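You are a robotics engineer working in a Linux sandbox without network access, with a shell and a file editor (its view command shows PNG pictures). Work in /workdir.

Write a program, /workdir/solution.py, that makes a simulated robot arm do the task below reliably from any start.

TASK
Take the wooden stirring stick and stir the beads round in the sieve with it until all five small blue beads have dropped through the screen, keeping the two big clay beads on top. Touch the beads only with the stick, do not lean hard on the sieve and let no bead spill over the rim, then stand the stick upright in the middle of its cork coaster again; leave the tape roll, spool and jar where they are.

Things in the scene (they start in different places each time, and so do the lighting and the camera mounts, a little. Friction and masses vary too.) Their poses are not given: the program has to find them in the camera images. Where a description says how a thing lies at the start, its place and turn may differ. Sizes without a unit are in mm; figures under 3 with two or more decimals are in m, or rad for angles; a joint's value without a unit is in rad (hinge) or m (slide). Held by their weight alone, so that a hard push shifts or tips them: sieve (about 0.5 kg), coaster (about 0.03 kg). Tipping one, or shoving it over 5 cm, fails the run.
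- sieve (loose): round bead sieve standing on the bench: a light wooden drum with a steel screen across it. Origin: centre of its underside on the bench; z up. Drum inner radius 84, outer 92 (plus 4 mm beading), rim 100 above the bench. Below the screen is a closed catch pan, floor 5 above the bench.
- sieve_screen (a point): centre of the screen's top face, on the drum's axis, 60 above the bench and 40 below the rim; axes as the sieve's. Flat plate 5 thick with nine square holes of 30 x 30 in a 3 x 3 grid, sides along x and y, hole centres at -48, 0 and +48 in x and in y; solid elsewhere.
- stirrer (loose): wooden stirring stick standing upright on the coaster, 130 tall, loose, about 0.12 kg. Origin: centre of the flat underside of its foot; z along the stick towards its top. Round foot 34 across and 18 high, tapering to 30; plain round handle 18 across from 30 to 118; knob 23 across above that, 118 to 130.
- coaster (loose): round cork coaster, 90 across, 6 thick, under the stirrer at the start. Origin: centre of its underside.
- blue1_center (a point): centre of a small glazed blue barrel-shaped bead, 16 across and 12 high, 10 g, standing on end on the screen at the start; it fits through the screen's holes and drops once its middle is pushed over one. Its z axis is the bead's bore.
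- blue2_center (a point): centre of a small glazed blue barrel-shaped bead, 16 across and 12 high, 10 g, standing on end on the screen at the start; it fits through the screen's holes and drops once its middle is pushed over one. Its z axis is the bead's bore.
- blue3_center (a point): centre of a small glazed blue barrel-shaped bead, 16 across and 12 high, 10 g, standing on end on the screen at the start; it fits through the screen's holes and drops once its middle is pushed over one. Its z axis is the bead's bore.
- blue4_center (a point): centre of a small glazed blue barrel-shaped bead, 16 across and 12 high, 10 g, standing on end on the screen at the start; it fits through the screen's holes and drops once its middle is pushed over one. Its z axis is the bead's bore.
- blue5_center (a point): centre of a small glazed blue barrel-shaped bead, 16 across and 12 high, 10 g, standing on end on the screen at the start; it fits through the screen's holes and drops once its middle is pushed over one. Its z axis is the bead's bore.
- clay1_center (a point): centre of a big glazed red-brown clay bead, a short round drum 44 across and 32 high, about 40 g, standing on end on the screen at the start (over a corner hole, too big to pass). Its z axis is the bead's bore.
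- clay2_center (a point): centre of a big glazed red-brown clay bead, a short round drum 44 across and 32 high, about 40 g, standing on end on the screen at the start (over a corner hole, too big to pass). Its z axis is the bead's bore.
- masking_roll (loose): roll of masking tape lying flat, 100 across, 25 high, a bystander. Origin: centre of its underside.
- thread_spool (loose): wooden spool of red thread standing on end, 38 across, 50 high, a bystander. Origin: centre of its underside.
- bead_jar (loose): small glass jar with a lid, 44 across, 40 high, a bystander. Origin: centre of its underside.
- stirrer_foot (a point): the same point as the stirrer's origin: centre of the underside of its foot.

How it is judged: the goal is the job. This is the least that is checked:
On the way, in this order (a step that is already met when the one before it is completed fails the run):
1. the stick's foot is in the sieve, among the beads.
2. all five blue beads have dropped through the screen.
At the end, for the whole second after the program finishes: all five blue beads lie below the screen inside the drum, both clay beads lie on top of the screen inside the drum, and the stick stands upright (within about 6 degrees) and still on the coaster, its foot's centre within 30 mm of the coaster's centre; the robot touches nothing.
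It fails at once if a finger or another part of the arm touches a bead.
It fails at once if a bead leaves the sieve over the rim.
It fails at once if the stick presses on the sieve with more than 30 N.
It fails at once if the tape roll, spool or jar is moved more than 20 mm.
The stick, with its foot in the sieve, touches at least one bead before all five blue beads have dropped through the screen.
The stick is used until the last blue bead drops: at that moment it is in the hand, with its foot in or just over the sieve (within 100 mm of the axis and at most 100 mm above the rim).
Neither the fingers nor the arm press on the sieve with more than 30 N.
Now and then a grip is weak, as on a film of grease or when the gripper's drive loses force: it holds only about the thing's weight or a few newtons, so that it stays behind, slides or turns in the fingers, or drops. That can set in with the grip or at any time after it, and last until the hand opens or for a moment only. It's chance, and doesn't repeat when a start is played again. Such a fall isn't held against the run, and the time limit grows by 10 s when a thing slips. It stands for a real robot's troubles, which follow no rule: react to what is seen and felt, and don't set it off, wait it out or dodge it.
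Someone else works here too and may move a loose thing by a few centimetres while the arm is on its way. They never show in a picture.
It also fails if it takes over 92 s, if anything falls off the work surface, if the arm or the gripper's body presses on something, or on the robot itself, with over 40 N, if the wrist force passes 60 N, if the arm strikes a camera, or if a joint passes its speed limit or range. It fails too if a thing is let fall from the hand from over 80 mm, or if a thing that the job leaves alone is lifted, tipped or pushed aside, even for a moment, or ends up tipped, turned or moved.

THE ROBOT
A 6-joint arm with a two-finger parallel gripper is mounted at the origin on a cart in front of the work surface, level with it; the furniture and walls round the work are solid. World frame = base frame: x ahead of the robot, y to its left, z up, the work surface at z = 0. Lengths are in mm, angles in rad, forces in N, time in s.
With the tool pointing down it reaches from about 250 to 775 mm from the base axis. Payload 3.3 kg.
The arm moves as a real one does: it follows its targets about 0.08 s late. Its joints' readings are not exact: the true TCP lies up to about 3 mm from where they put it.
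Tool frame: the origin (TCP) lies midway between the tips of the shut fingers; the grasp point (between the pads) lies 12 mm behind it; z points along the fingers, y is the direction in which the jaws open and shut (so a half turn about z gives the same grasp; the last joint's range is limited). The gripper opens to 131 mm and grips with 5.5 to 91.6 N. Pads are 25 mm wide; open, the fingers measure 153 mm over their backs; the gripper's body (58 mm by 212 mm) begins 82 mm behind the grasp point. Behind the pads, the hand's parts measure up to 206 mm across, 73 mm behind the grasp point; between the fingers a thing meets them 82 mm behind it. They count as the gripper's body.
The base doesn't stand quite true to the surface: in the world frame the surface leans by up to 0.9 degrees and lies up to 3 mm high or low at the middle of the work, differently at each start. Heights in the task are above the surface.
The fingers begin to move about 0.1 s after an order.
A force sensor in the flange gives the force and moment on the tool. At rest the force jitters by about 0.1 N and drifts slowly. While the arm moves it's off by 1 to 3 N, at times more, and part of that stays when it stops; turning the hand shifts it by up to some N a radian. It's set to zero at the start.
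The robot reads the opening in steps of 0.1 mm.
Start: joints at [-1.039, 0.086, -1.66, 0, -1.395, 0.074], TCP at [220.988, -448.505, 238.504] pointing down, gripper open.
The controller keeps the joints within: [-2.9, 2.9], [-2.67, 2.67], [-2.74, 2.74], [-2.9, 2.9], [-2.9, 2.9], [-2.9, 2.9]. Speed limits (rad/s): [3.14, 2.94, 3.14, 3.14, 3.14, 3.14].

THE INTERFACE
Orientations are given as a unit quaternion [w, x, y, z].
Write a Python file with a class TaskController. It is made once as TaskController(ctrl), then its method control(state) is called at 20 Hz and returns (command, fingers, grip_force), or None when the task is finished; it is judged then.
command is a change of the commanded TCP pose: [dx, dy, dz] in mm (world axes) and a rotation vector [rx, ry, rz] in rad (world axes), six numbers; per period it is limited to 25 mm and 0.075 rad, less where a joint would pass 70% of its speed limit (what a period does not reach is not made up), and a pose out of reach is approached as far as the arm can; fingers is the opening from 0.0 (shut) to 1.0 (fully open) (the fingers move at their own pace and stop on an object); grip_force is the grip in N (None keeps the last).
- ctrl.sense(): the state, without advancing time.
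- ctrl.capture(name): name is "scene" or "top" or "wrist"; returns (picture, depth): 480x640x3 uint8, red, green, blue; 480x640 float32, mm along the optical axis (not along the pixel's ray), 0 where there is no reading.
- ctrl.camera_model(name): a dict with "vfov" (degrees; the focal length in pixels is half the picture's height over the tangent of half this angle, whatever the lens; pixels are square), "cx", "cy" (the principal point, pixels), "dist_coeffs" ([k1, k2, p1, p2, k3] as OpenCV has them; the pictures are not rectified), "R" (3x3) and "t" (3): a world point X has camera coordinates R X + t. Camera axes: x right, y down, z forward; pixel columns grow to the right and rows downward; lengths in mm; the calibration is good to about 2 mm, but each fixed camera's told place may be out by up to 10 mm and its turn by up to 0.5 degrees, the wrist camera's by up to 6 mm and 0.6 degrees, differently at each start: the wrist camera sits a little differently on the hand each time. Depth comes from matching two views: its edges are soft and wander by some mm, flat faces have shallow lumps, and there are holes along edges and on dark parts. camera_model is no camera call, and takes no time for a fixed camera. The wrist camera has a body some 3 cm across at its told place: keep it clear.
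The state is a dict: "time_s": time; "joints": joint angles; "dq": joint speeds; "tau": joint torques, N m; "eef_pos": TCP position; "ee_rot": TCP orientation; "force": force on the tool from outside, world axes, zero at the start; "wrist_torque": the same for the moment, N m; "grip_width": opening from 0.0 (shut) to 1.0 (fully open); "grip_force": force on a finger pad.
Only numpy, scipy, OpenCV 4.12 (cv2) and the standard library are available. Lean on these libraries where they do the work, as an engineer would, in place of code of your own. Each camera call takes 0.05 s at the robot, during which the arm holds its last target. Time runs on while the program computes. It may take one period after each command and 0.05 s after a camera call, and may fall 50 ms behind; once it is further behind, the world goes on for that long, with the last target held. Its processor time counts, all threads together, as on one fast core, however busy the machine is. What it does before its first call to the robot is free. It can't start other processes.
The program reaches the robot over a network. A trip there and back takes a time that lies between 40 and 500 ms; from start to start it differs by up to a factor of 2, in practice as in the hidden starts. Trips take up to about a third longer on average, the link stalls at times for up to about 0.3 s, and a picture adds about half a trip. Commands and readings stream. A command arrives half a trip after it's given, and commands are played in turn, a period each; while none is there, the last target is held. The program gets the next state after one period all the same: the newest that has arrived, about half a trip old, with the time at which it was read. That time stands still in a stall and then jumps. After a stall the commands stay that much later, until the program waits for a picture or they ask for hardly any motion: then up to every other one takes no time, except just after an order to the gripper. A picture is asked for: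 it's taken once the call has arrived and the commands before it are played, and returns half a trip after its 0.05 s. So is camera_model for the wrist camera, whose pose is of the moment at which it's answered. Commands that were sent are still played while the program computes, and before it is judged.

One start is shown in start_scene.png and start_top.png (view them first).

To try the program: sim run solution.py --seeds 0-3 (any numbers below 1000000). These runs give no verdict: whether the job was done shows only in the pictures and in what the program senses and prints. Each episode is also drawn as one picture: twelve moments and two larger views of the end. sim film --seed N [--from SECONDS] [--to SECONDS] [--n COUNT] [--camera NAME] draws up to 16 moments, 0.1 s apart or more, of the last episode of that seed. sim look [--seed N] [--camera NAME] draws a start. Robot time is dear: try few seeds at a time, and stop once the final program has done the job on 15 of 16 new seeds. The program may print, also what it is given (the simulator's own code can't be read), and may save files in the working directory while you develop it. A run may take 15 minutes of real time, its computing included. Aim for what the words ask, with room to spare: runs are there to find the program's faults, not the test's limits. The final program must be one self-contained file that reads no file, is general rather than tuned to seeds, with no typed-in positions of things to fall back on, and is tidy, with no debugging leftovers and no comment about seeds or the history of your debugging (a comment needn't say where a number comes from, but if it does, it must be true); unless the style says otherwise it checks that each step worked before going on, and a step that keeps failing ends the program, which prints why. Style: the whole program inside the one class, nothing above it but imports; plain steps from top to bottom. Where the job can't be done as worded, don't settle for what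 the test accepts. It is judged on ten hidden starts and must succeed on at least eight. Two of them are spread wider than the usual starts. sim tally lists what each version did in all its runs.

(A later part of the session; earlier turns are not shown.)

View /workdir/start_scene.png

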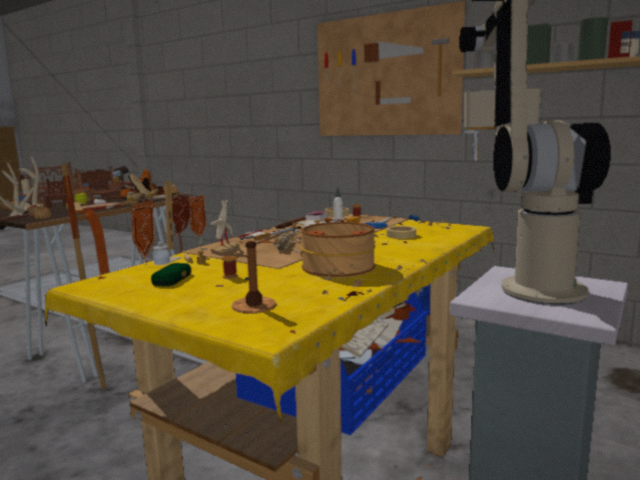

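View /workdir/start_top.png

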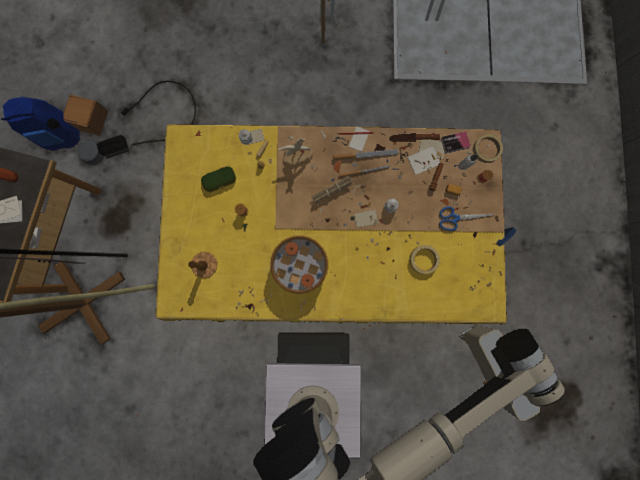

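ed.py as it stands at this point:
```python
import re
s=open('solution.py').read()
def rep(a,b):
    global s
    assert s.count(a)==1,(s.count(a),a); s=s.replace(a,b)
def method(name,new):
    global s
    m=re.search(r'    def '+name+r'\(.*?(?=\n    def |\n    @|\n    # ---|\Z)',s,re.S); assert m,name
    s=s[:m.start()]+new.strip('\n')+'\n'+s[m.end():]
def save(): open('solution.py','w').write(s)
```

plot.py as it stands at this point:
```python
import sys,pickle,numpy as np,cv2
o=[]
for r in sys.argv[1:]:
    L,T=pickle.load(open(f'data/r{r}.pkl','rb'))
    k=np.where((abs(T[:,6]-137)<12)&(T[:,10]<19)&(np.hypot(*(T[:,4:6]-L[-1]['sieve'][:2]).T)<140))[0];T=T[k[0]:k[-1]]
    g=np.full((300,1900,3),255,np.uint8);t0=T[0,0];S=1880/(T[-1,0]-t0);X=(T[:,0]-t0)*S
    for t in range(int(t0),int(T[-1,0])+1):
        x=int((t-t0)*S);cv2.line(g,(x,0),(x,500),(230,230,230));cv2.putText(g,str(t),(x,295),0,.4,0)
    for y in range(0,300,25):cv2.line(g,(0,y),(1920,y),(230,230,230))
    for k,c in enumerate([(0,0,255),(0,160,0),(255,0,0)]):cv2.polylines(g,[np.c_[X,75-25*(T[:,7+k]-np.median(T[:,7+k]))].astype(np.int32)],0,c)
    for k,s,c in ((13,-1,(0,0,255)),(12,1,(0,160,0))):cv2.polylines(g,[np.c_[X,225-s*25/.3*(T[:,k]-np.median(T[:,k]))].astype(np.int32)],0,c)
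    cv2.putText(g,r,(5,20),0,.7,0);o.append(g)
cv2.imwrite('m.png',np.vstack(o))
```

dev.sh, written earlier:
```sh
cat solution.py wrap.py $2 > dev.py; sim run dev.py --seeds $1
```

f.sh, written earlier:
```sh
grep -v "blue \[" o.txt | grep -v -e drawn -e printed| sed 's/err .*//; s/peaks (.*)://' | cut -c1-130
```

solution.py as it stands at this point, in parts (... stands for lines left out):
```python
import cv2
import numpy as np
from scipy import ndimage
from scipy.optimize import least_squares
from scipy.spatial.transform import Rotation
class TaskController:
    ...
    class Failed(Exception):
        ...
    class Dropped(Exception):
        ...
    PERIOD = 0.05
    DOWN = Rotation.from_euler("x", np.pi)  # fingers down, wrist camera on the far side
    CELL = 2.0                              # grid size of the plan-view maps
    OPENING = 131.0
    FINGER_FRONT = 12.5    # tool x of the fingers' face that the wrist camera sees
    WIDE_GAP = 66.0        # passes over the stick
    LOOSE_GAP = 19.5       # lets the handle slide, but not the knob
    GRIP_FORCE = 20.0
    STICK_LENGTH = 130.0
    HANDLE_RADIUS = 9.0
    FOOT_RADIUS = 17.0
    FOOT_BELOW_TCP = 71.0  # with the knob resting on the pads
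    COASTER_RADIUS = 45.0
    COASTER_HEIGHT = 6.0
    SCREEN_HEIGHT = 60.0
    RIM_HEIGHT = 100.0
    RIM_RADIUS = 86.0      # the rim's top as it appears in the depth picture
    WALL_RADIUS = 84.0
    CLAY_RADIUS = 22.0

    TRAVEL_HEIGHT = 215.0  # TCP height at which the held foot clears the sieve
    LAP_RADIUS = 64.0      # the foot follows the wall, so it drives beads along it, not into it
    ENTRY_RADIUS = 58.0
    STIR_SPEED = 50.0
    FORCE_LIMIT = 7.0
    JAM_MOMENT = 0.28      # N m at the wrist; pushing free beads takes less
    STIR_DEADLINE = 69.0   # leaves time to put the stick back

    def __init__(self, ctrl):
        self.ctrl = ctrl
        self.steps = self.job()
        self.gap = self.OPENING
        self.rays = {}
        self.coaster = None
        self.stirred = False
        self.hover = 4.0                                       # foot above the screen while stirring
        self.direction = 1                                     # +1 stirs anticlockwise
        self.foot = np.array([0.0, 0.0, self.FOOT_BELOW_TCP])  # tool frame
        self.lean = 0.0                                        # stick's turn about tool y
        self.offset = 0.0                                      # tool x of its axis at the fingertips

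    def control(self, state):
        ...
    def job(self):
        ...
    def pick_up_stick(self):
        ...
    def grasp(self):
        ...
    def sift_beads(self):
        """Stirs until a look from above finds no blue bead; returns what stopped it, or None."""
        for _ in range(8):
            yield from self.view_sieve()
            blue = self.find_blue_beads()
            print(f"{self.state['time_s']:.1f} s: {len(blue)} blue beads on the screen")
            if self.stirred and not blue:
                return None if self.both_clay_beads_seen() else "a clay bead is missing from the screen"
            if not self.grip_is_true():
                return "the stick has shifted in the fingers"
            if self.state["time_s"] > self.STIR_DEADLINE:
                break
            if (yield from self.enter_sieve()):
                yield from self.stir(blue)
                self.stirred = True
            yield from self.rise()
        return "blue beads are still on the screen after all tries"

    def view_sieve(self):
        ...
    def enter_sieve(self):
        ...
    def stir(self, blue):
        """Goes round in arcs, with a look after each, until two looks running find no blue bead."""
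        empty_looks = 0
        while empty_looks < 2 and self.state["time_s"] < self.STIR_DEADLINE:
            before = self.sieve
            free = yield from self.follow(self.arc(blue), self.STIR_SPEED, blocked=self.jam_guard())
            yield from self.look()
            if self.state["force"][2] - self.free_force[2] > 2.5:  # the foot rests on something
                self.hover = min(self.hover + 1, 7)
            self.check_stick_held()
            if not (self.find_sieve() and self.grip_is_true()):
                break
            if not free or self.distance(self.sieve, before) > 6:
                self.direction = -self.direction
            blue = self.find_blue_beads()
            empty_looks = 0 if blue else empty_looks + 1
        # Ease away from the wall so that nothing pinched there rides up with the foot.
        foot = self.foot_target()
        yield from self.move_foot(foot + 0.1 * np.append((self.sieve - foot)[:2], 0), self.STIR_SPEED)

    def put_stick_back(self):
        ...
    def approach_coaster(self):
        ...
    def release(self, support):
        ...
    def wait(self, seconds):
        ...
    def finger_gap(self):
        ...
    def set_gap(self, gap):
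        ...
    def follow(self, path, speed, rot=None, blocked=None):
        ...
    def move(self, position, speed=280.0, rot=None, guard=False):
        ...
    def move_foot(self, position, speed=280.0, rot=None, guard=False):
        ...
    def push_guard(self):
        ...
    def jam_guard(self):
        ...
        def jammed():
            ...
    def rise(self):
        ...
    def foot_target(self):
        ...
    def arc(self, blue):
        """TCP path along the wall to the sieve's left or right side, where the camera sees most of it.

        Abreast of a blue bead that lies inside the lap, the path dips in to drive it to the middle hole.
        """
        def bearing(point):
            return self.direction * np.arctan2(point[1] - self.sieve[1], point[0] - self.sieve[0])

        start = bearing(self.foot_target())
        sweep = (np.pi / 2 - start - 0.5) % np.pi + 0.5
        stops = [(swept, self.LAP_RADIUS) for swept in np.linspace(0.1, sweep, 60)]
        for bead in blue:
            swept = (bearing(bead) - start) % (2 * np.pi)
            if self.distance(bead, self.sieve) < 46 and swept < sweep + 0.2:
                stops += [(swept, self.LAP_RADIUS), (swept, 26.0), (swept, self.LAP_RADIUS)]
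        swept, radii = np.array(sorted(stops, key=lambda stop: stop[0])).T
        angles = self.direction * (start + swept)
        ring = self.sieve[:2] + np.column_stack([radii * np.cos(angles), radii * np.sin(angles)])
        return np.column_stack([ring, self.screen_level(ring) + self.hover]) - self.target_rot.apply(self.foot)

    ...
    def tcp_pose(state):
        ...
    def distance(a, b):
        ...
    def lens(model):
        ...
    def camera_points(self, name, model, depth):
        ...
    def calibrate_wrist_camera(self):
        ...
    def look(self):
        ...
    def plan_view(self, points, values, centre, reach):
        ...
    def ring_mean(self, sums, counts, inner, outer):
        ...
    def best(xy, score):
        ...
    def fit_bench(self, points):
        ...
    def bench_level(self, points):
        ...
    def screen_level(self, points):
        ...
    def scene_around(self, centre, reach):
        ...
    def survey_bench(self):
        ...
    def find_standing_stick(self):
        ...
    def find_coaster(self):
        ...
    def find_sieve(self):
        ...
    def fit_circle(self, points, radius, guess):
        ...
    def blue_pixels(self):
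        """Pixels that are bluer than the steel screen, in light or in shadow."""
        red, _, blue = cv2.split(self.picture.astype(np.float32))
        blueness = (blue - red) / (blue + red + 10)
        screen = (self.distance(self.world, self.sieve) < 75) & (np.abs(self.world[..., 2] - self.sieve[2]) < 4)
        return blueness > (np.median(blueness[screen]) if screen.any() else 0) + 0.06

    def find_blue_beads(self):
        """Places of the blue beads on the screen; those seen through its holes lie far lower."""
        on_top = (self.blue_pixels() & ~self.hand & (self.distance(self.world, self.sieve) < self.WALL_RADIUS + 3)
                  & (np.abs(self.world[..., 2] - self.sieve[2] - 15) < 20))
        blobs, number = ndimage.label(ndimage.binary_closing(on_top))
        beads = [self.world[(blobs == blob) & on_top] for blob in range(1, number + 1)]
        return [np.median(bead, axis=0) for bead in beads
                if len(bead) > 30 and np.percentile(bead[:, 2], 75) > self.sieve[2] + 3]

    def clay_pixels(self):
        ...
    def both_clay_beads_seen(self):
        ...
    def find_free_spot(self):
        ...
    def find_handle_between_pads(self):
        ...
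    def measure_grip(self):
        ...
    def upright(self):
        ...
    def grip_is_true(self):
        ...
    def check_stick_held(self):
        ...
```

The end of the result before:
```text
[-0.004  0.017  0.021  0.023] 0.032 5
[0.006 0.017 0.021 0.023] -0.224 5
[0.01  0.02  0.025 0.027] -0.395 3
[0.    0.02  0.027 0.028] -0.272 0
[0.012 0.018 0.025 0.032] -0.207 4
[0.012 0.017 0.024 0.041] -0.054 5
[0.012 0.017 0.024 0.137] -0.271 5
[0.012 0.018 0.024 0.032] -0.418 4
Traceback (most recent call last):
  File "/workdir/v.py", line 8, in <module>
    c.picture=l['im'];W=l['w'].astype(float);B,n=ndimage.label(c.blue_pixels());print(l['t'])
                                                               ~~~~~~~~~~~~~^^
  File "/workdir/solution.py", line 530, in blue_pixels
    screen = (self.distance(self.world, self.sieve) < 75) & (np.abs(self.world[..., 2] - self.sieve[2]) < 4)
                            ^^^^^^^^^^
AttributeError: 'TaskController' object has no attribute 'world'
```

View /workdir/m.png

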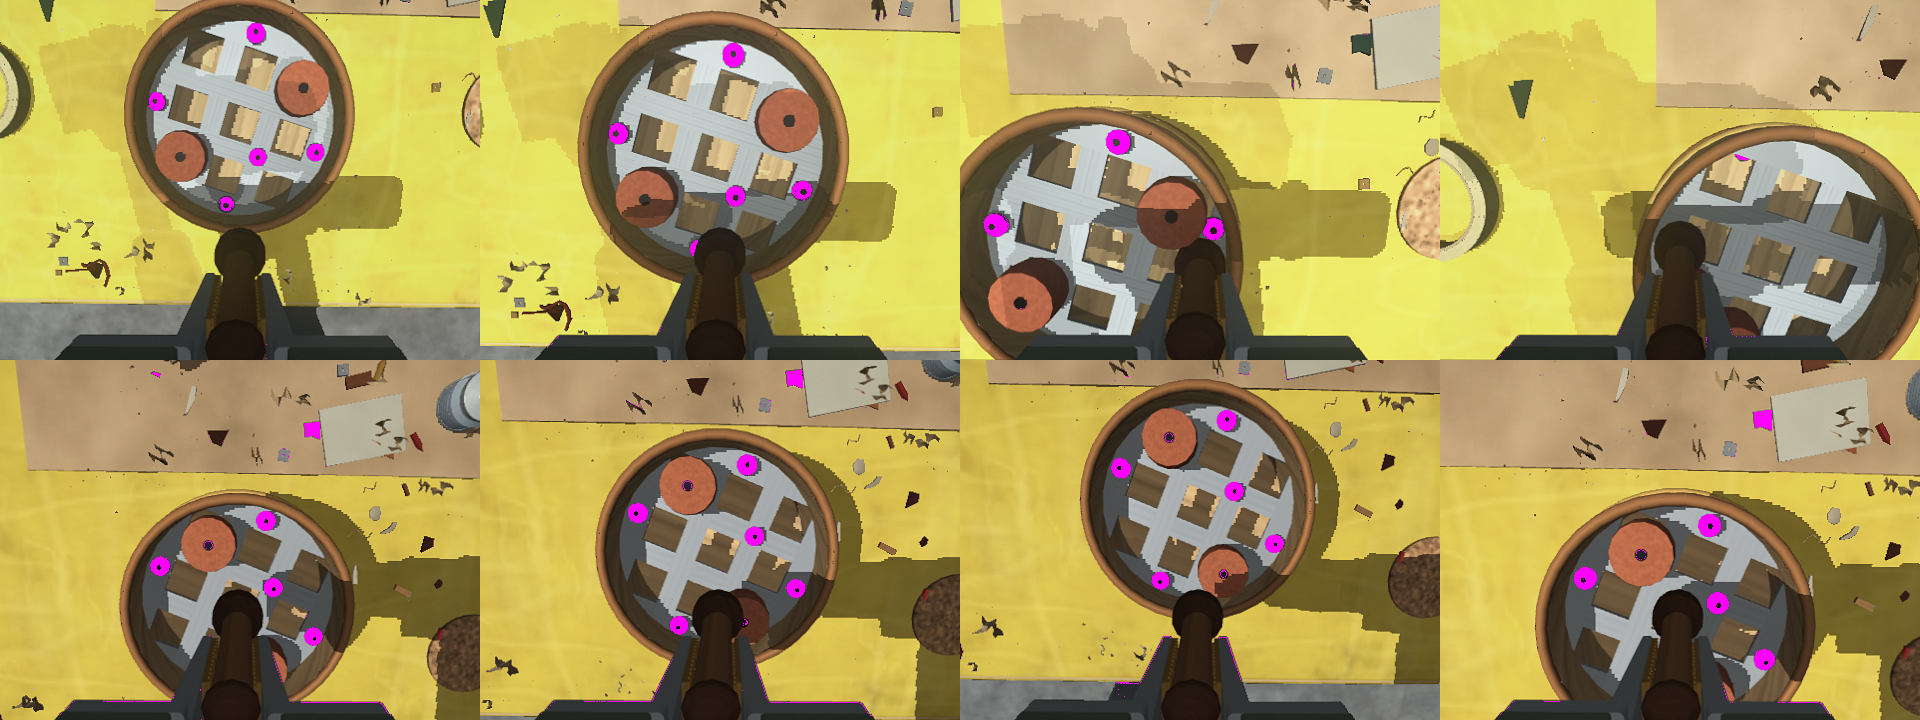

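```bash
cd /workdir; cat > e8.py <<'E'
from ed import *
rep('''        return blueness > (np.median(blueness[screen]) if screen.any() else 0) + 0.06
''','''        bluer = blueness > (np.median(blueness[screen]) if screen.any() else 0) + 0.06
        return ndimage.binary_opening(bluer, np.ones((2, 2)))  # drops the thin fringes along sharp edges
''')
rep("self.sieve[2] - 15) < 20))","self.sieve[2] - 11) < 16))")
save()
E
python3 e8.py; sim run solution.py --seeds 200-207 > o1.txt; sed 's/peaks (.*)://' o1.txt | grep -v -e printed
```

```text
seed 200: ran (40.67 s, 0.68 s of it while the program computed)
   {'wrist_N': 3.36, 'joint_speed': 0.25}
    11.3 s: 5 blue beads on the screen
    31.2 s: 0 blue beads on the screen
    39.3 s: the stick stands 2 mm from the coaster's centre
    Done: no blue bead is left on the screen and the stick stands on its coaster.
seed 201: ran (41.5 s, 1.06 s of it while the program computed)
   {'wrist_N': 3.05, 'joint_speed': 0.26}
    11.5 s: 5 blue beads on the screen
    32.2 s: 0 blue beads on the screen
    40.2 s: the stick stands 2 mm from the coaster's centre
    Done: no blue bead is left on the screen and the stick stands on its coaster.
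seed 202: ran (39.73 s, 1.1 s of it while the program computed)
   {'wrist_N': 4.0, 'joint_speed': 0.22}
    10.1 s: 5 blue beads on the screen
    30.4 s: 0 blue beads on the screen
    38.3 s: the stick stands 2 mm from the coaster's centre
    Done: no blue bead is left on the screen and the stick stands on its coaster.
seed 203: ran (38.18 s, 0.72 s of it while the program computed)
   {'wrist_N': 3.1, 'joint_speed': 0.21}
    10.1 s: 5 blue beads on the screen
    28.6 s: 0 blue beads on the screen
    36.9 s: the stick stands 4 mm from the coaster's centre
    Done: no blue bead is left on the screen and the stick stands on its coaster.
seed 204: ran (39.55 s, 0.52 s of it while the program computed)
   {'wrist_N': 3.28, 'joint_speed': 0.24}
    11.5 s: 5 blue beads on the screen
    29.5 s: 0 blue beads on the screen
    38.2 s: the stick stands 2 mm from the coaster's centre
    Done: no blue bead is left on the screen and the stick stands on its coaster.
seed 205: ran (40.88 s, 0.78 s of it while the program computed)
   {'wrist_N': 3.24, 'joint_speed': 0.23}
    10.1 s: 5 blue beads on the screen
    31.3 s: 0 blue beads on the screen
    39.6 s: the stick stands 2 mm from the coaster's centre
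    Done: no blue bead is left on the screen and the stick stands on its coaster.
seed 206: ran (41.28 s, 0.72 s of it while the program computed)
   {'wrist_N': 3.92, 'joint_speed': 0.27}
    10.6 s: 5 blue beads on the screen
    31.5 s: 0 blue beads on the screen
    40.0 s: the stick stands 2 mm from the coaster's centre
    Done: no blue bead is left on the screen and the stick stands on its coaster.
seed 207: ran (39.15 s, 0.78 s of it while the program computed)
   {'wrist_N': 3.21, 'joint_speed': 0.21}
    9.7 s: 5 blue beads on the screen
    30.0 s: 0 blue beads on the screen
    37.8 s: the stick stands 4 mm from the coaster's centre
    Done: no blue bead is left on the screen and the stick stands on its coaster.
seed 200 drawn, picture: /workdir/pics/film_61_200.png
seed 201 drawn, picture: /workdir/pics/film_61_201.png
seed 202 drawn, picture: /workdir/pics/film_61_202.png
seed 203 drawn, picture: /workdir/pics/film_61_203.png
seed 204 drawn, picture: /workdir/pics/film_61_204.png
seed 205 drawn, picture: /workdir/pics/film_61_205.png
seed 206 drawn, picture: /workdir/pics/film_61_206.png
seed 207 drawn, picture: /workdir/pics/film_61_207.png
8 run
```

```bash
cd /workdir; sim run solution.py --seeds 208-215 > o2.txt; sed 's/peaks (.*)://' o2.txt | grep -v -e printed -e drawn
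cat > mont.py <<'E'
import re,subprocess,cv2,numpy as np
t=open('o1.txt').read()+open('o2.txt').read();A=[];B=[]
for s,body in re.findall(r'seed (\d+): (.*?)(?=\nseed )',t,re.S):
    ts=float(re.findall(r'([\d.]+) s: \d blue',body)[-1])
    p=subprocess.run(f'sim film --seed {s} --from {ts-.1:.1f} --to {ts:.1f} --n 2 --camera wrist',shell=True,capture_output=True,text=True).stdout.split()[-1]
    im=cv2.imread(p);w=im.shape[1]//2;im=cv2.resize(im[:w*3//4,:w],(600,450))
    A.append(cv2.putText(cv2.resize(im[:250,170:430],(468,450),interpolation=cv2.INTER_CUBIC),s,(5,25),0,.9,(0,0,255),2))
    f=cv2.imread(re.search(rf'seed {s} drawn, picture: (\S+)',t)[1])
    B.append(cv2.putText(np.hstack([f[800:1000,220:380],f[770:970,740:1060]]),s,(5,25),0,.9,(0,0,255),2))
for n,X in(('m.png',A),('m2.png',B)):cv2.imwrite(n,np.vstack([np.hstack(X[i:i+4]) for i in range(0,16,4)]))
E
python3 mont.py; sim tally
```

View /workdir/m.png

View /workdir/m2.png

```text
seed 208: ran (40.03 s, 0.87 s of it while the program computed)
   {'wrist_N': 3.43, 'joint_speed': 0.24}
    10.3 s: 5 blue beads on the screen
    30.0 s: 0 blue beads on the screen
    38.6 s: the stick stands 4 mm from the coaster's centre
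    Done: no blue bead is left on the screen and the stick stands on its coaster.
seed 209: ran (39.57 s, 0.88 s of it while the program computed)
   {'wrist_N': 3.49, 'joint_speed': 0.23}
    10.3 s: 5 blue beads on the screen
    30.1 s: 0 blue beads on the screen
    38.2 s: the stick stands 4 mm from the coaster's centre
    Done: no blue bead is left on the screen and the stick stands on its coaster.
seed 210: ran (40.02 s, 0.82 s of it while the program computed)
   {'wrist_N': 3.37, 'joint_speed': 0.21}
    10.8 s: 5 blue beads on the screen
    30.9 s: 0 blue beads on the screen
    38.7 s: the stick stands 3 mm from the coaster's centre
    Done: no blue bead is left on the screen and the stick stands on its coaster.
seed 211: ran (40.06 s, 0.76 s of it while the program computed)
   {'wrist_N': 4.11, 'joint_speed': 0.24}
    11.9 s: 5 blue beads on the screen
    30.4 s: 0 blue beads on the screen
    38.7 s: the stick stands 4 mm from the coaster's centre
    Done: no blue bead is left on the screen and the stick stands on its coaster.
seed 212: ran (42.67 s, 0.79 s of it while the program computed)
   {'wrist_N': 3.48, 'joint_speed': 0.21}
    10.3 s: 5 blue beads on the screen
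    32.9 s: 0 blue beads on the screen
    41.3 s: the stick stands 4 mm from the coaster's centre
    Done: no blue bead is left on the screen and the stick stands on its coaster.
seed 213: ran (38.09 s, 0.73 s of it while the program computed)
   {'wrist_N': 3.35, 'joint_speed': 0.22}
    9.9 s: 5 blue beads on the screen
    28.2 s: 0 blue beads on the screen
    36.7 s: the stick stands 2 mm from the coaster's centre
    Done: no blue bead is left on the screen and the stick stands on its coaster.
seed 214: ran (40.72 s, 0.84 s of it while the program computed)
   {'wrist_N': 3.32, 'joint_speed': 0.25}
    11.3 s: 5 blue beads on the screen
    31.5 s: 0 blue beads on the screen
    39.4 s: the stick stands 3 mm from the coaster's centre
    Done: no blue bead is left on the screen and the stick stands on its coaster.
seed 215: ran (66.18 s, 1.65 s of it while the program computed)
   {'wrist_N': 7.47, 'joint_speed': 0.25}
    11.7 s: 5 blue beads on the screen
    19.1 s: met resistance, backing off
    20.5 s: met resistance, backing off
    21.7 s: met resistance, backing off
    22.9 s: met resistance, backing off
    24.2 s: met resistance, backing off
    25.4 s: met resistance, backing off
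    26.6 s: met resistance, backing off
    27.9 s: met resistance, backing off
    29.1 s: met resistance, backing off
    30.4 s: met resistance, backing off
    31.6 s: met resistance, backing off
    33.0 s: met resistance, backing off
    34.2 s: met resistance, backing off
    37.2 s: 3 blue beads on the screen
    56.4 s: 0 blue beads on the screen
    64.9 s: the stick stands 5 mm from the coaster's centre
    Done: no blue bead is left on the screen and the stick stands on its coaster.
8 run
versions 1-2: 11 runs
version 3, exp.py: 1 runs, on seeds 2; peak wrist force 4 N, highest fall 0 mm, largest shift of a thing to be left alone 0 mm
version 4, dev.py: 2 runs, on seeds 0-1; peak wrist force 8 N, highest fall 31 mm, largest shift of a thing to be left alone 40 mm
version 5, dev.py: 4 runs, on seeds 0-3; peak wrist force 5 N, highest fall 33 mm, largest shift of a thing to be left alone 0 mm
version 6, dev.py: 8 runs, on seeds 4-11; peak wrist force 5 N, highest fall 36 mm, largest shift of a thing to be left alone 0 mm
version 7, dev.py: 4 runs, on seeds 4-7; peak wrist force 11 N, highest fall 0 mm, largest shift of a thing to be left alone 0 mm
version 8, dev.py: 8 runs, on seeds 6-7,12-17; peak wrist force 4 N, highest fall 0 mm, largest shift of a thing to be left alone 0 mm
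version 9, dev.py: 2 runs, on seeds 6-7; peak wrist force 4 N, highest fall 34 mm, largest shift of a thing to be left alone 0 mm
version 10, dev.py: 2 runs, on seeds 12-13; peak wrist force 4 N, highest fall 31 mm, largest shift of a thing to be left alone 0 mm
version 11, dev.py: 2 runs, on seeds 14-15; peak wrist force 5 N, highest fall 34 mm, largest shift of a thing to be left alone 0 mm
version 12, solution.py: 8 runs, on seeds 100-107; peak wrist force 4 N, highest fall 38 mm, largest shift of a thing to be left alone 0 mm
version 13, dev.py: 1 runs, on seeds 103; peak wrist force 4 N, highest fall 27 mm, largest shift of a thing to be left alone 0 mm
version 14, solution.py as it stands: 16 runs, on seeds 200-215; peak wrist force 8 N, highest fall 34 mm, largest shift of a thing to be left alone 0 mm
```

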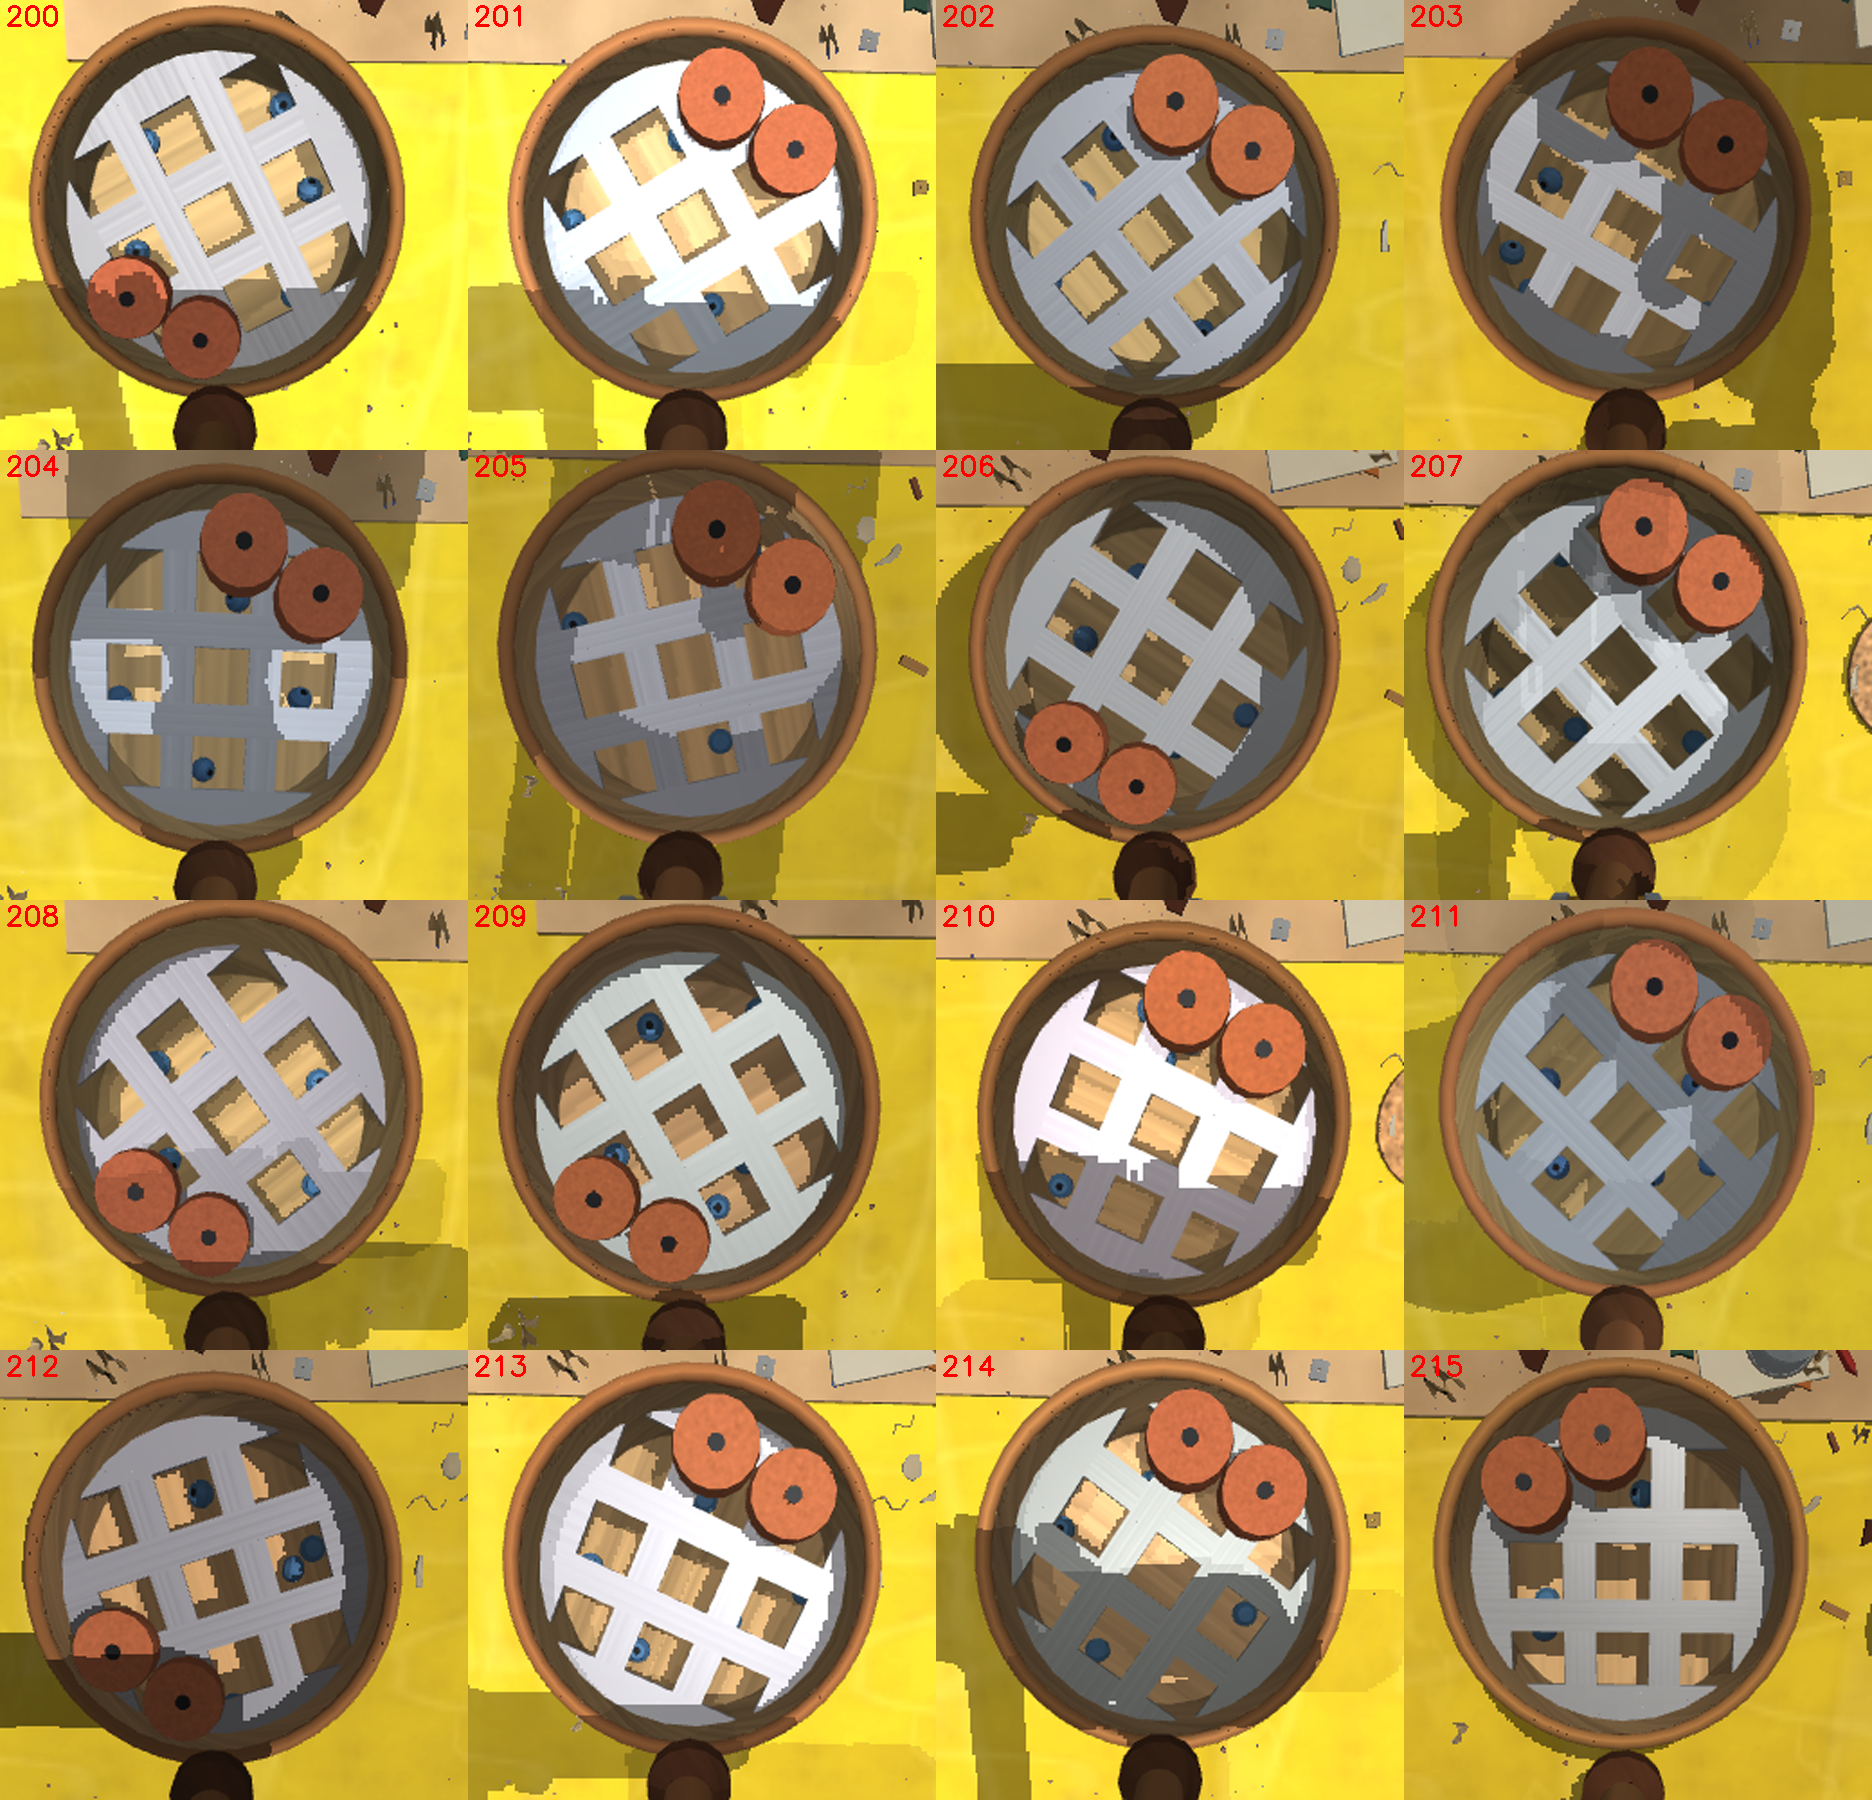

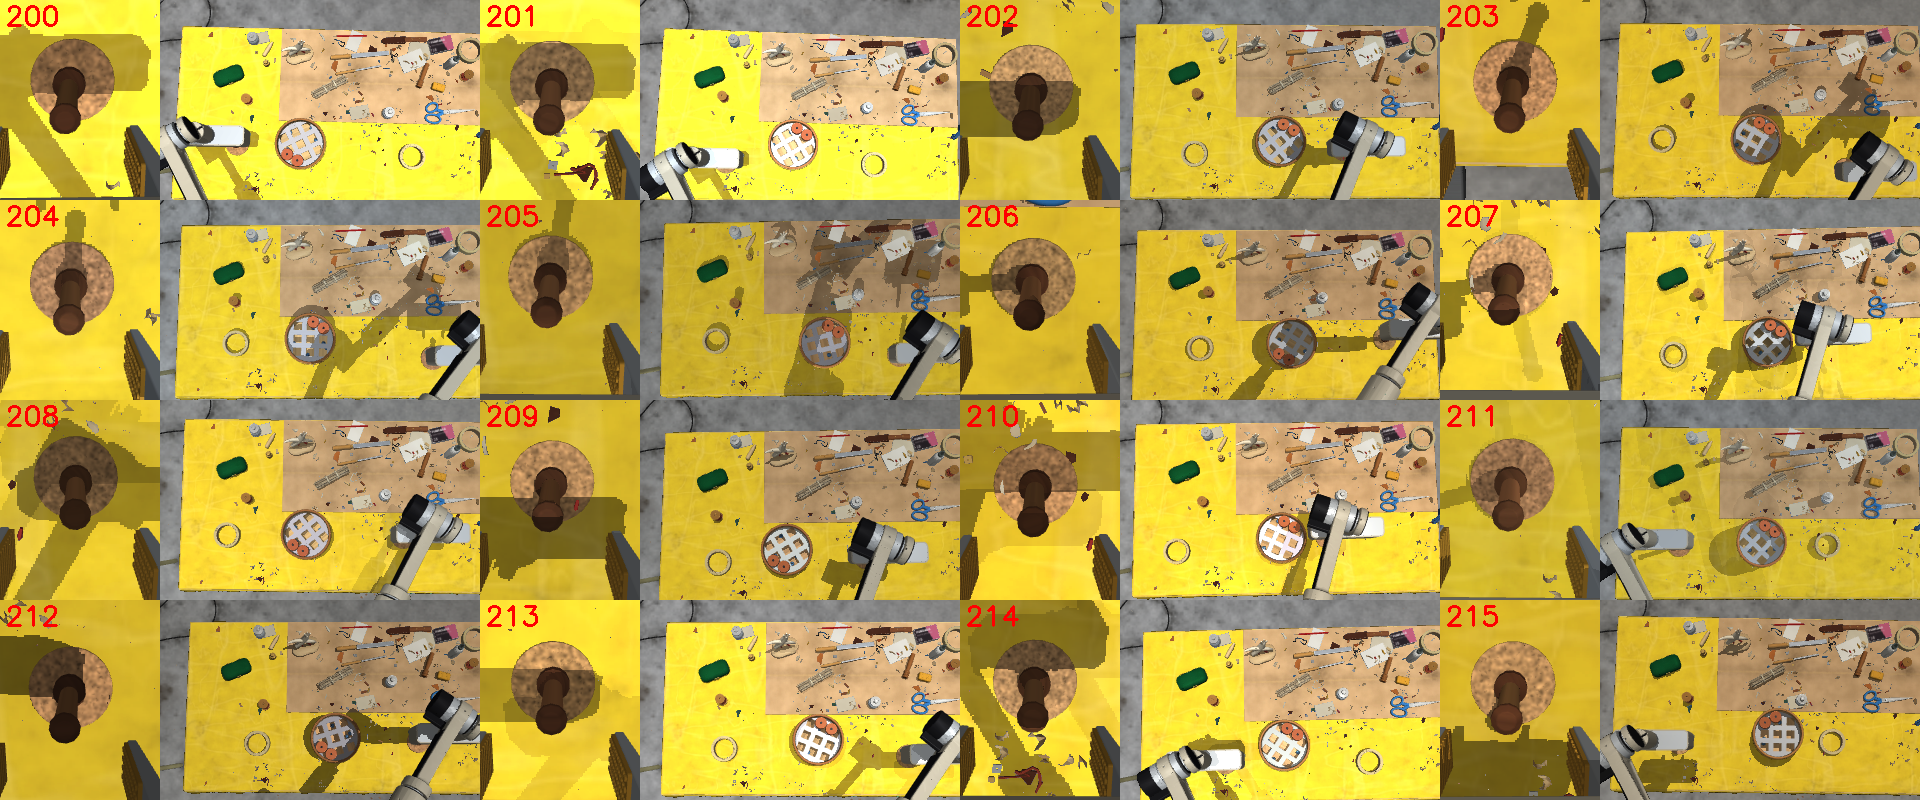

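```bash
cd /workdir; cp $(sim film --seed 215 --from 17.5 --to 35.5 --n 16 --camera wrist | awk '{print $2}') m.png; rm -f data/r*.pkl; sh dev.sh 215 | grep -v "blue \[" | cut -c1-120; python3 plot.py 0 && cp m.png m2.png;  cp $(ls -t pics/part*215.png | head -1) m.png
```

View /workdir/m.png

View /workdir/m2.png

```text
seed 215: ran (40.38 s, 1.48 s of it while the program computed)
  peaks (forces smoothed over 0.04 s; joint_speed as a share of its limit): {'wrist_N': 4.14, 'joint_speed': 0.25}
  printed:
      top [497. -81.] [483. 281.]
      4.4 stick True [479.  282.1   1.2]
      5.4 stick True [478.8 282.6   1.3]
      12.2 sieve [496.2 -81.9  55.5] foot [-2.1  0.  74.4] lean -0.034 w 17.9 17 err [-0.1 -0.5  1. ]
    12.2 s: 5 blue beads on the screen
      14.0 sieve [496.6 -81.6  57. ] foot [-2.3  0.  74.3] lean -0.038 w 17.9 17 err [-0.7 -0.  -0.6]
      17.2 sieve [497.1 -81.2  58.2] foot [-1.8  0.  74.3] lean -0.033 w 17.9 17 err [ 0.1 -1.2  0.1]
      23.4 sieve [496.1 -82.8  57.2] foot [-2.7  0.  73.5] lean -0.041 w 17.6 21 err [-0.2 -0.3  0.8]
      28.1 sieve [497.8 -80.5  58.1] foot [-2.2  0.  73.3] lean -0.037 w 17.6 21 err [ 0.1 -1.3  0.1]
      30.4 sieve [495.8 -81.   54.9] foot [-2.7  0.  73.5] lean -0.041 w 17.6 21 err [ 0.6 -0.3  1.5]
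    30.4 s: 0 blue beads on the screen
      clay 1.66
      32.7 coaster [477.8 279.6  -0.2] foot [-2.4  0.  73.4] -0.041
      34.6 coaster [478.8 278.6   1. ] foot [-2.9  0.  73.4] -0.044
      39.0 stick True [479.2 281.5   0.9]
      39.0 coaster [477.8 279.6   0.4] foot [-2.9  0.  73.4] -0.044
    39.0 s: the stick stands 2 mm from the coaster's centre
    Done: no blue bead is left on the screen and the stick stands on its coaster.
    log 0 hold: force [16.9 20.9 21.4] width [17.6 17.6 17.9]
seed 215 drawn, picture: /workdir/pics/film_70_215.png
1 run
```

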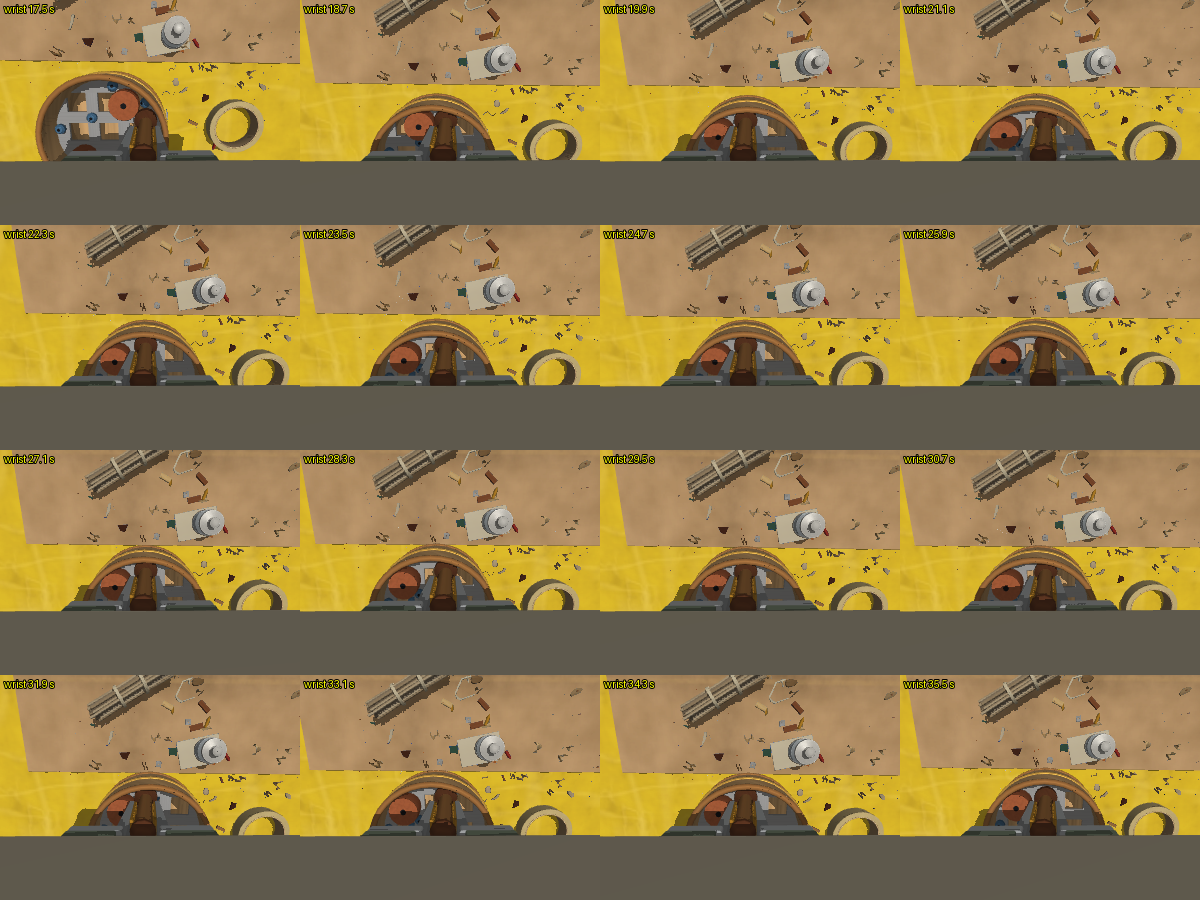

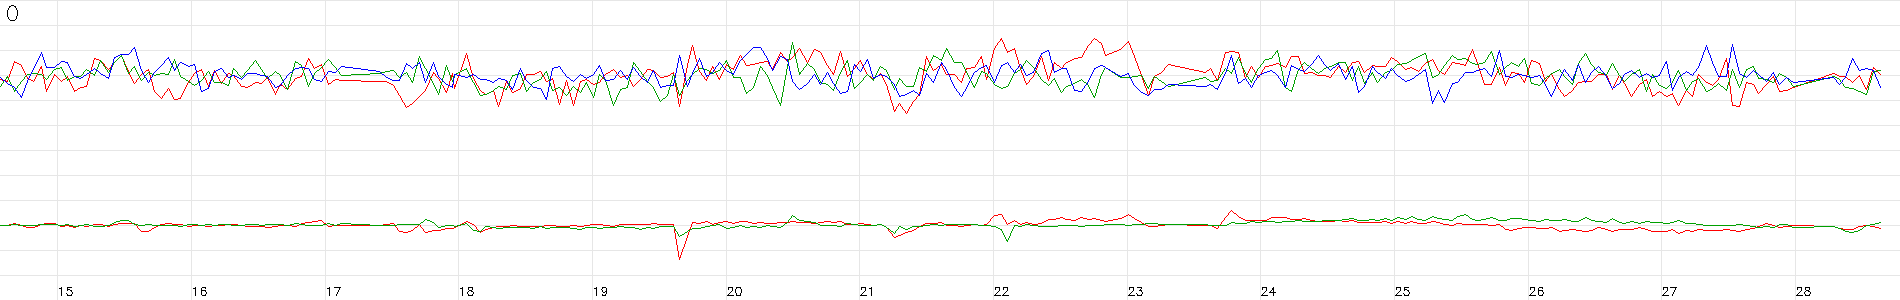

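```bash
cd /workdir; cat > e9.py <<'E'
from ed import *
import ed
rep("    LAP_RADIUS = 64.0      # the foot follows the wall, so it drives beads along it, not into it\n","")
ed.s=ed.s.replace("self.LAP_RADIUS","self.lap_radius")
rep("        self.direction = 1 ","        self.lap_radius = 63.5                                 # drives beads along the wall, not into it\n        self.direction = 1 ")
rep("(swept, 26.0), (swept, self.lap_radius)]","(swept, 26.0), (swept, self.lap_radius - 3)]")
rep('''            if not (self.find_sieve() and self.grip_is_true()):
                break
            if not free or self.distance(self.sieve, before) > 6:
                self.direction = -self.direction
''','''            if not self.grip_is_true():
                break
            if not (free and self.find_sieve() and self.distance(self.sieve, before) < 6):
                # Snagged: measure the sieve afresh from above, then come the other way round.
                self.direction = -self.direction
                self.lap_radius = max(self.lap_radius - 1, 61.5)
                break
''')
save()
E
python3 e9.py; rm -f data/r*.pkl
cat > fb.py <<'E'
_B2=TaskController
class TaskController(_B2):
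    def arc(s,b): return super().arc(b)+[4.5,0,0]
E
sh dev.sh 215,6 fb.py > o.txt; sh f.sh | grep -v -e coaster -e "stick T"
```

```text
seed 215: stopped at 73.84 s: the program stopped with an error, or used up its computing time (73.84 s, 1.3 s of it while the pro
   {'wrist_N': 3.56, 'joint_speed': 0.25}
    Traceback (most recent call last):
      File "/workdir/dev.py", line 623, in control
        pickle.dump((s.L,np.array(s.T)),open(f'data/r{k}.pkl','wb'));T=np.array(s.T);h=T[(T[:,10]<26)&(T[:,6]>110)];print('log',k,
        ~~~~~~~~~~~^^^^^^^^^^^^^^^^^^^^^^^^^^^^^^^^^^^^^^^^^^^^^^^^^
    OSError: [Errno 27] File too large
      top [497. -81.] [483. 281.]
      11.8 sieve [496.3 -81.8  55.5] foot [-1.8  0.  74.2] lean -0.028 w 17.9 17 
    11.8 s: 5 blue beads on the screen
      13.5 sieve [496.8 -81.7  57. ] foot [-2.7  0.  74.2] lean -0.04 w 17.9 17 
      16.9 sieve [496.8 -81.3  58.1] foot [-2.1  0.  74.2] lean -0.032 w 17.9 17 
    18.4 s: met resistance, backing off
      21.4 sieve [497.2 -82.5  55. ] foot [-2.3  0.  73.9] lean -0.038 w 17.7 21 
    21.4 s: 4 blue beads on the screen
      23.0 sieve [498.2 -82.3  57. ] foot [-2.7  0.  74. ] lean -0.038 w 17.7 21 
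    25.0 s: met resistance, backing off
      27.6 sieve [495.3 -81.6  55.2] foot [-2.2  0.  73.9] lean -0.035 w 17.7 21 
    27.6 s: 4 blue beads on the screen
      29.1 sieve [495.5 -81.7  56.8] foot [-2.7  0.  73.9] lean -0.041 w 17.7 21 
      32.5 sieve [496.2 -81.1  58.1] foot [-2.5  0.  73.9] lean -0.04 w 17.7 21 
    34.7 s: met resistance, backing off
      37.6 sieve [497.5 -80.9  55.1] foot [-2.9  0.  73.6] lean -0.042 w 17.6 21 
    37.6 s: 3 blue beads on the screen
      39.2 sieve [498.  -80.9  56.9] foot [-2.9  0.  73.6] lean -0.042 w 17.6 21 
    41.4 s: met resistance, backing off
      44.0 sieve [493.7 -77.6  55.3] foot [-3.3  0.  73.6] lean -0.046 w 17.6 21 
    44.0 s: 3 blue beads on the screen
      45.5 sieve [494.1 -77.8  56.7] foot [-3.2  0.  73.7] lean -0.045 w 17.6 21 
      49.2 sieve [494.5 -77.2  58.1] foot [-3.4  0.  73.8] lean -0.049 w 17.6 21 
    51.0 s: met resistance, backing off
      53.9 sieve [494.9 -78.1  55. ] foot [-3.   0.  73.7] lean -0.043 w 17.6 21 
    53.9 s: 3 blue beads on the screen
      55.5 sieve [495.4 -78.1  56.6] foot [-3.3  0.  73.6] lean -0.047 w 17.6 21 
      59.3 sieve [494.4 -78.4  57. ] foot [-3.   0.  73.4] lean -0.041 w 17.6 21 
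    62.3 s: met resistance, backing off
      65.3 sieve [494.5 -76.6  55.1] foot [-2.9  0.  73.3] lean -0.041 w 17.5 21 
    65.3 s: 0 blue beads on the screen
      clay 1.69
seed 6: stopped at 79.63 s: the program stopped with an error, or used up its computing time (79.63 s, 1.94 s of it while the prog
   {'wrist_N': 4.05, 'joint_speed': 0.26}
    Traceback (most recent call last):
      File "/workdir/dev.py", line 623, in control
        pickle.dump((s.L,np.array(s.T)),open(f'data/r{k}.pkl','wb'));T=np.array(s.T);h=T[(T[:,10]<26)&(T[:,6]>110)];print('log',k,
        ~~~~~~~~~~~^^^^^^^^^^^^^^^^^^^^^^^^^^^^^^^^^^^^^^^^^^^^^^^^^
    OSError: [Errno 27] File too large
      top [515.  37.] [463. 305.]
      11.5 sieve [511.4  37.1  66.9] foot [-2.3  0.  67. ] lean -0.033 w 17.9 17 
    11.5 s: 5 blue beads on the screen
      13.2 sieve [512.9  37.4  68.2] foot [-2.2  0.  67.1] lean -0.032 w 17.9 17 
      16.0 sieve [512.8  37.1  68.4] foot [-2.1  0.  67.1] lean -0.032 w 17.9 17 
    16.7 s: met resistance, backing off
      19.6 sieve [511.4  37.1  66.6] foot [-1.4  0.  67.1] lean -0.026 w 17.9 17 
    19.6 s: 5 blue beads on the screen
      21.4 sieve [512.9  37.3  68.2] foot [-2.3  0.  67. ] lean -0.031 w 17.9 17 
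      28.0 sieve [512.   37.1  67.8] foot [ 1.3  0.  66.6] lean -0.001 w 17.6 21 
    29.5 s: met resistance, backing off
      32.5 sieve [512.5  38.   66.4] foot [ 1.3  0.  66.4] lean -0.004 w 17.6 21 
    32.5 s: 2 blue beads on the screen
      34.0 sieve [512.8  37.3  67.3] foot [ 1.3  0.  66.4] lean -0.004 w 17.6 21 
    36.1 s: met resistance, backing off
      38.8 sieve [510.   35.2  66.5] foot [ 0.5  0.  66.5] lean -0.013 w 17.6 21 
    38.8 s: 2 blue beads on the screen
      40.4 sieve [510.7  34.7  67.4] foot [ 0.4  0.  66.4] lean -0.013 w 17.6 21 
      44.3 sieve [510.5  34.7  67.8] foot [ 1.1  0.  66.5] lean -0.005 w 17.6 21 
    46.6 s: met resistance, backing off
      49.7 sieve [511.6  34.3  66.4] foot [ 0.8  0.  66.4] lean -0.01 w 17.6 21 
    49.7 s: 1 blue beads on the screen
      51.2 sieve [511.6  34.2  67.4] foot [ 1.4  0.  66.3] lean -0.001 w 17.6 21 
    53.6 s: met resistance, backing off
      56.2 sieve [509.1  30.7  66.5] foot [ 1.   0.  66.3] lean -0.005 w 17.6 21 
    56.2 s: 1 blue beads on the screen
      57.8 sieve [509.5  30.5  67.4] foot [ 1.2  0.  66.2] lean -0.007 w 17.6 21 
      61.3 sieve [509.9  30.7  67.7] foot [ 1.6  0.  66.3] lean -0.001 w 17.6 21 
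    63.8 s: met resistance, backing off
      66.8 sieve [510.1  30.2  66.4] foot [ 0.3  0.  66.3] lean -0.018 w 17.6 21 
    66.8 s: 1 blue beads on the screen
      68.3 sieve [510.7  30.   67.5] foot [ 0.4  0.  66.3] lean -0.014 w 17.6 21 
      71.5 sieve [510.1  30.3  66.7] foot [ 0.6  0.  66.4] lean -0.012 w 17.6 21 
    71.5 s: 1 blue beads on the screen
    79.6 s: blue beads are still on the screen after all tries
    Stopped: blue beads are still on the screen after all tries
2 run
```

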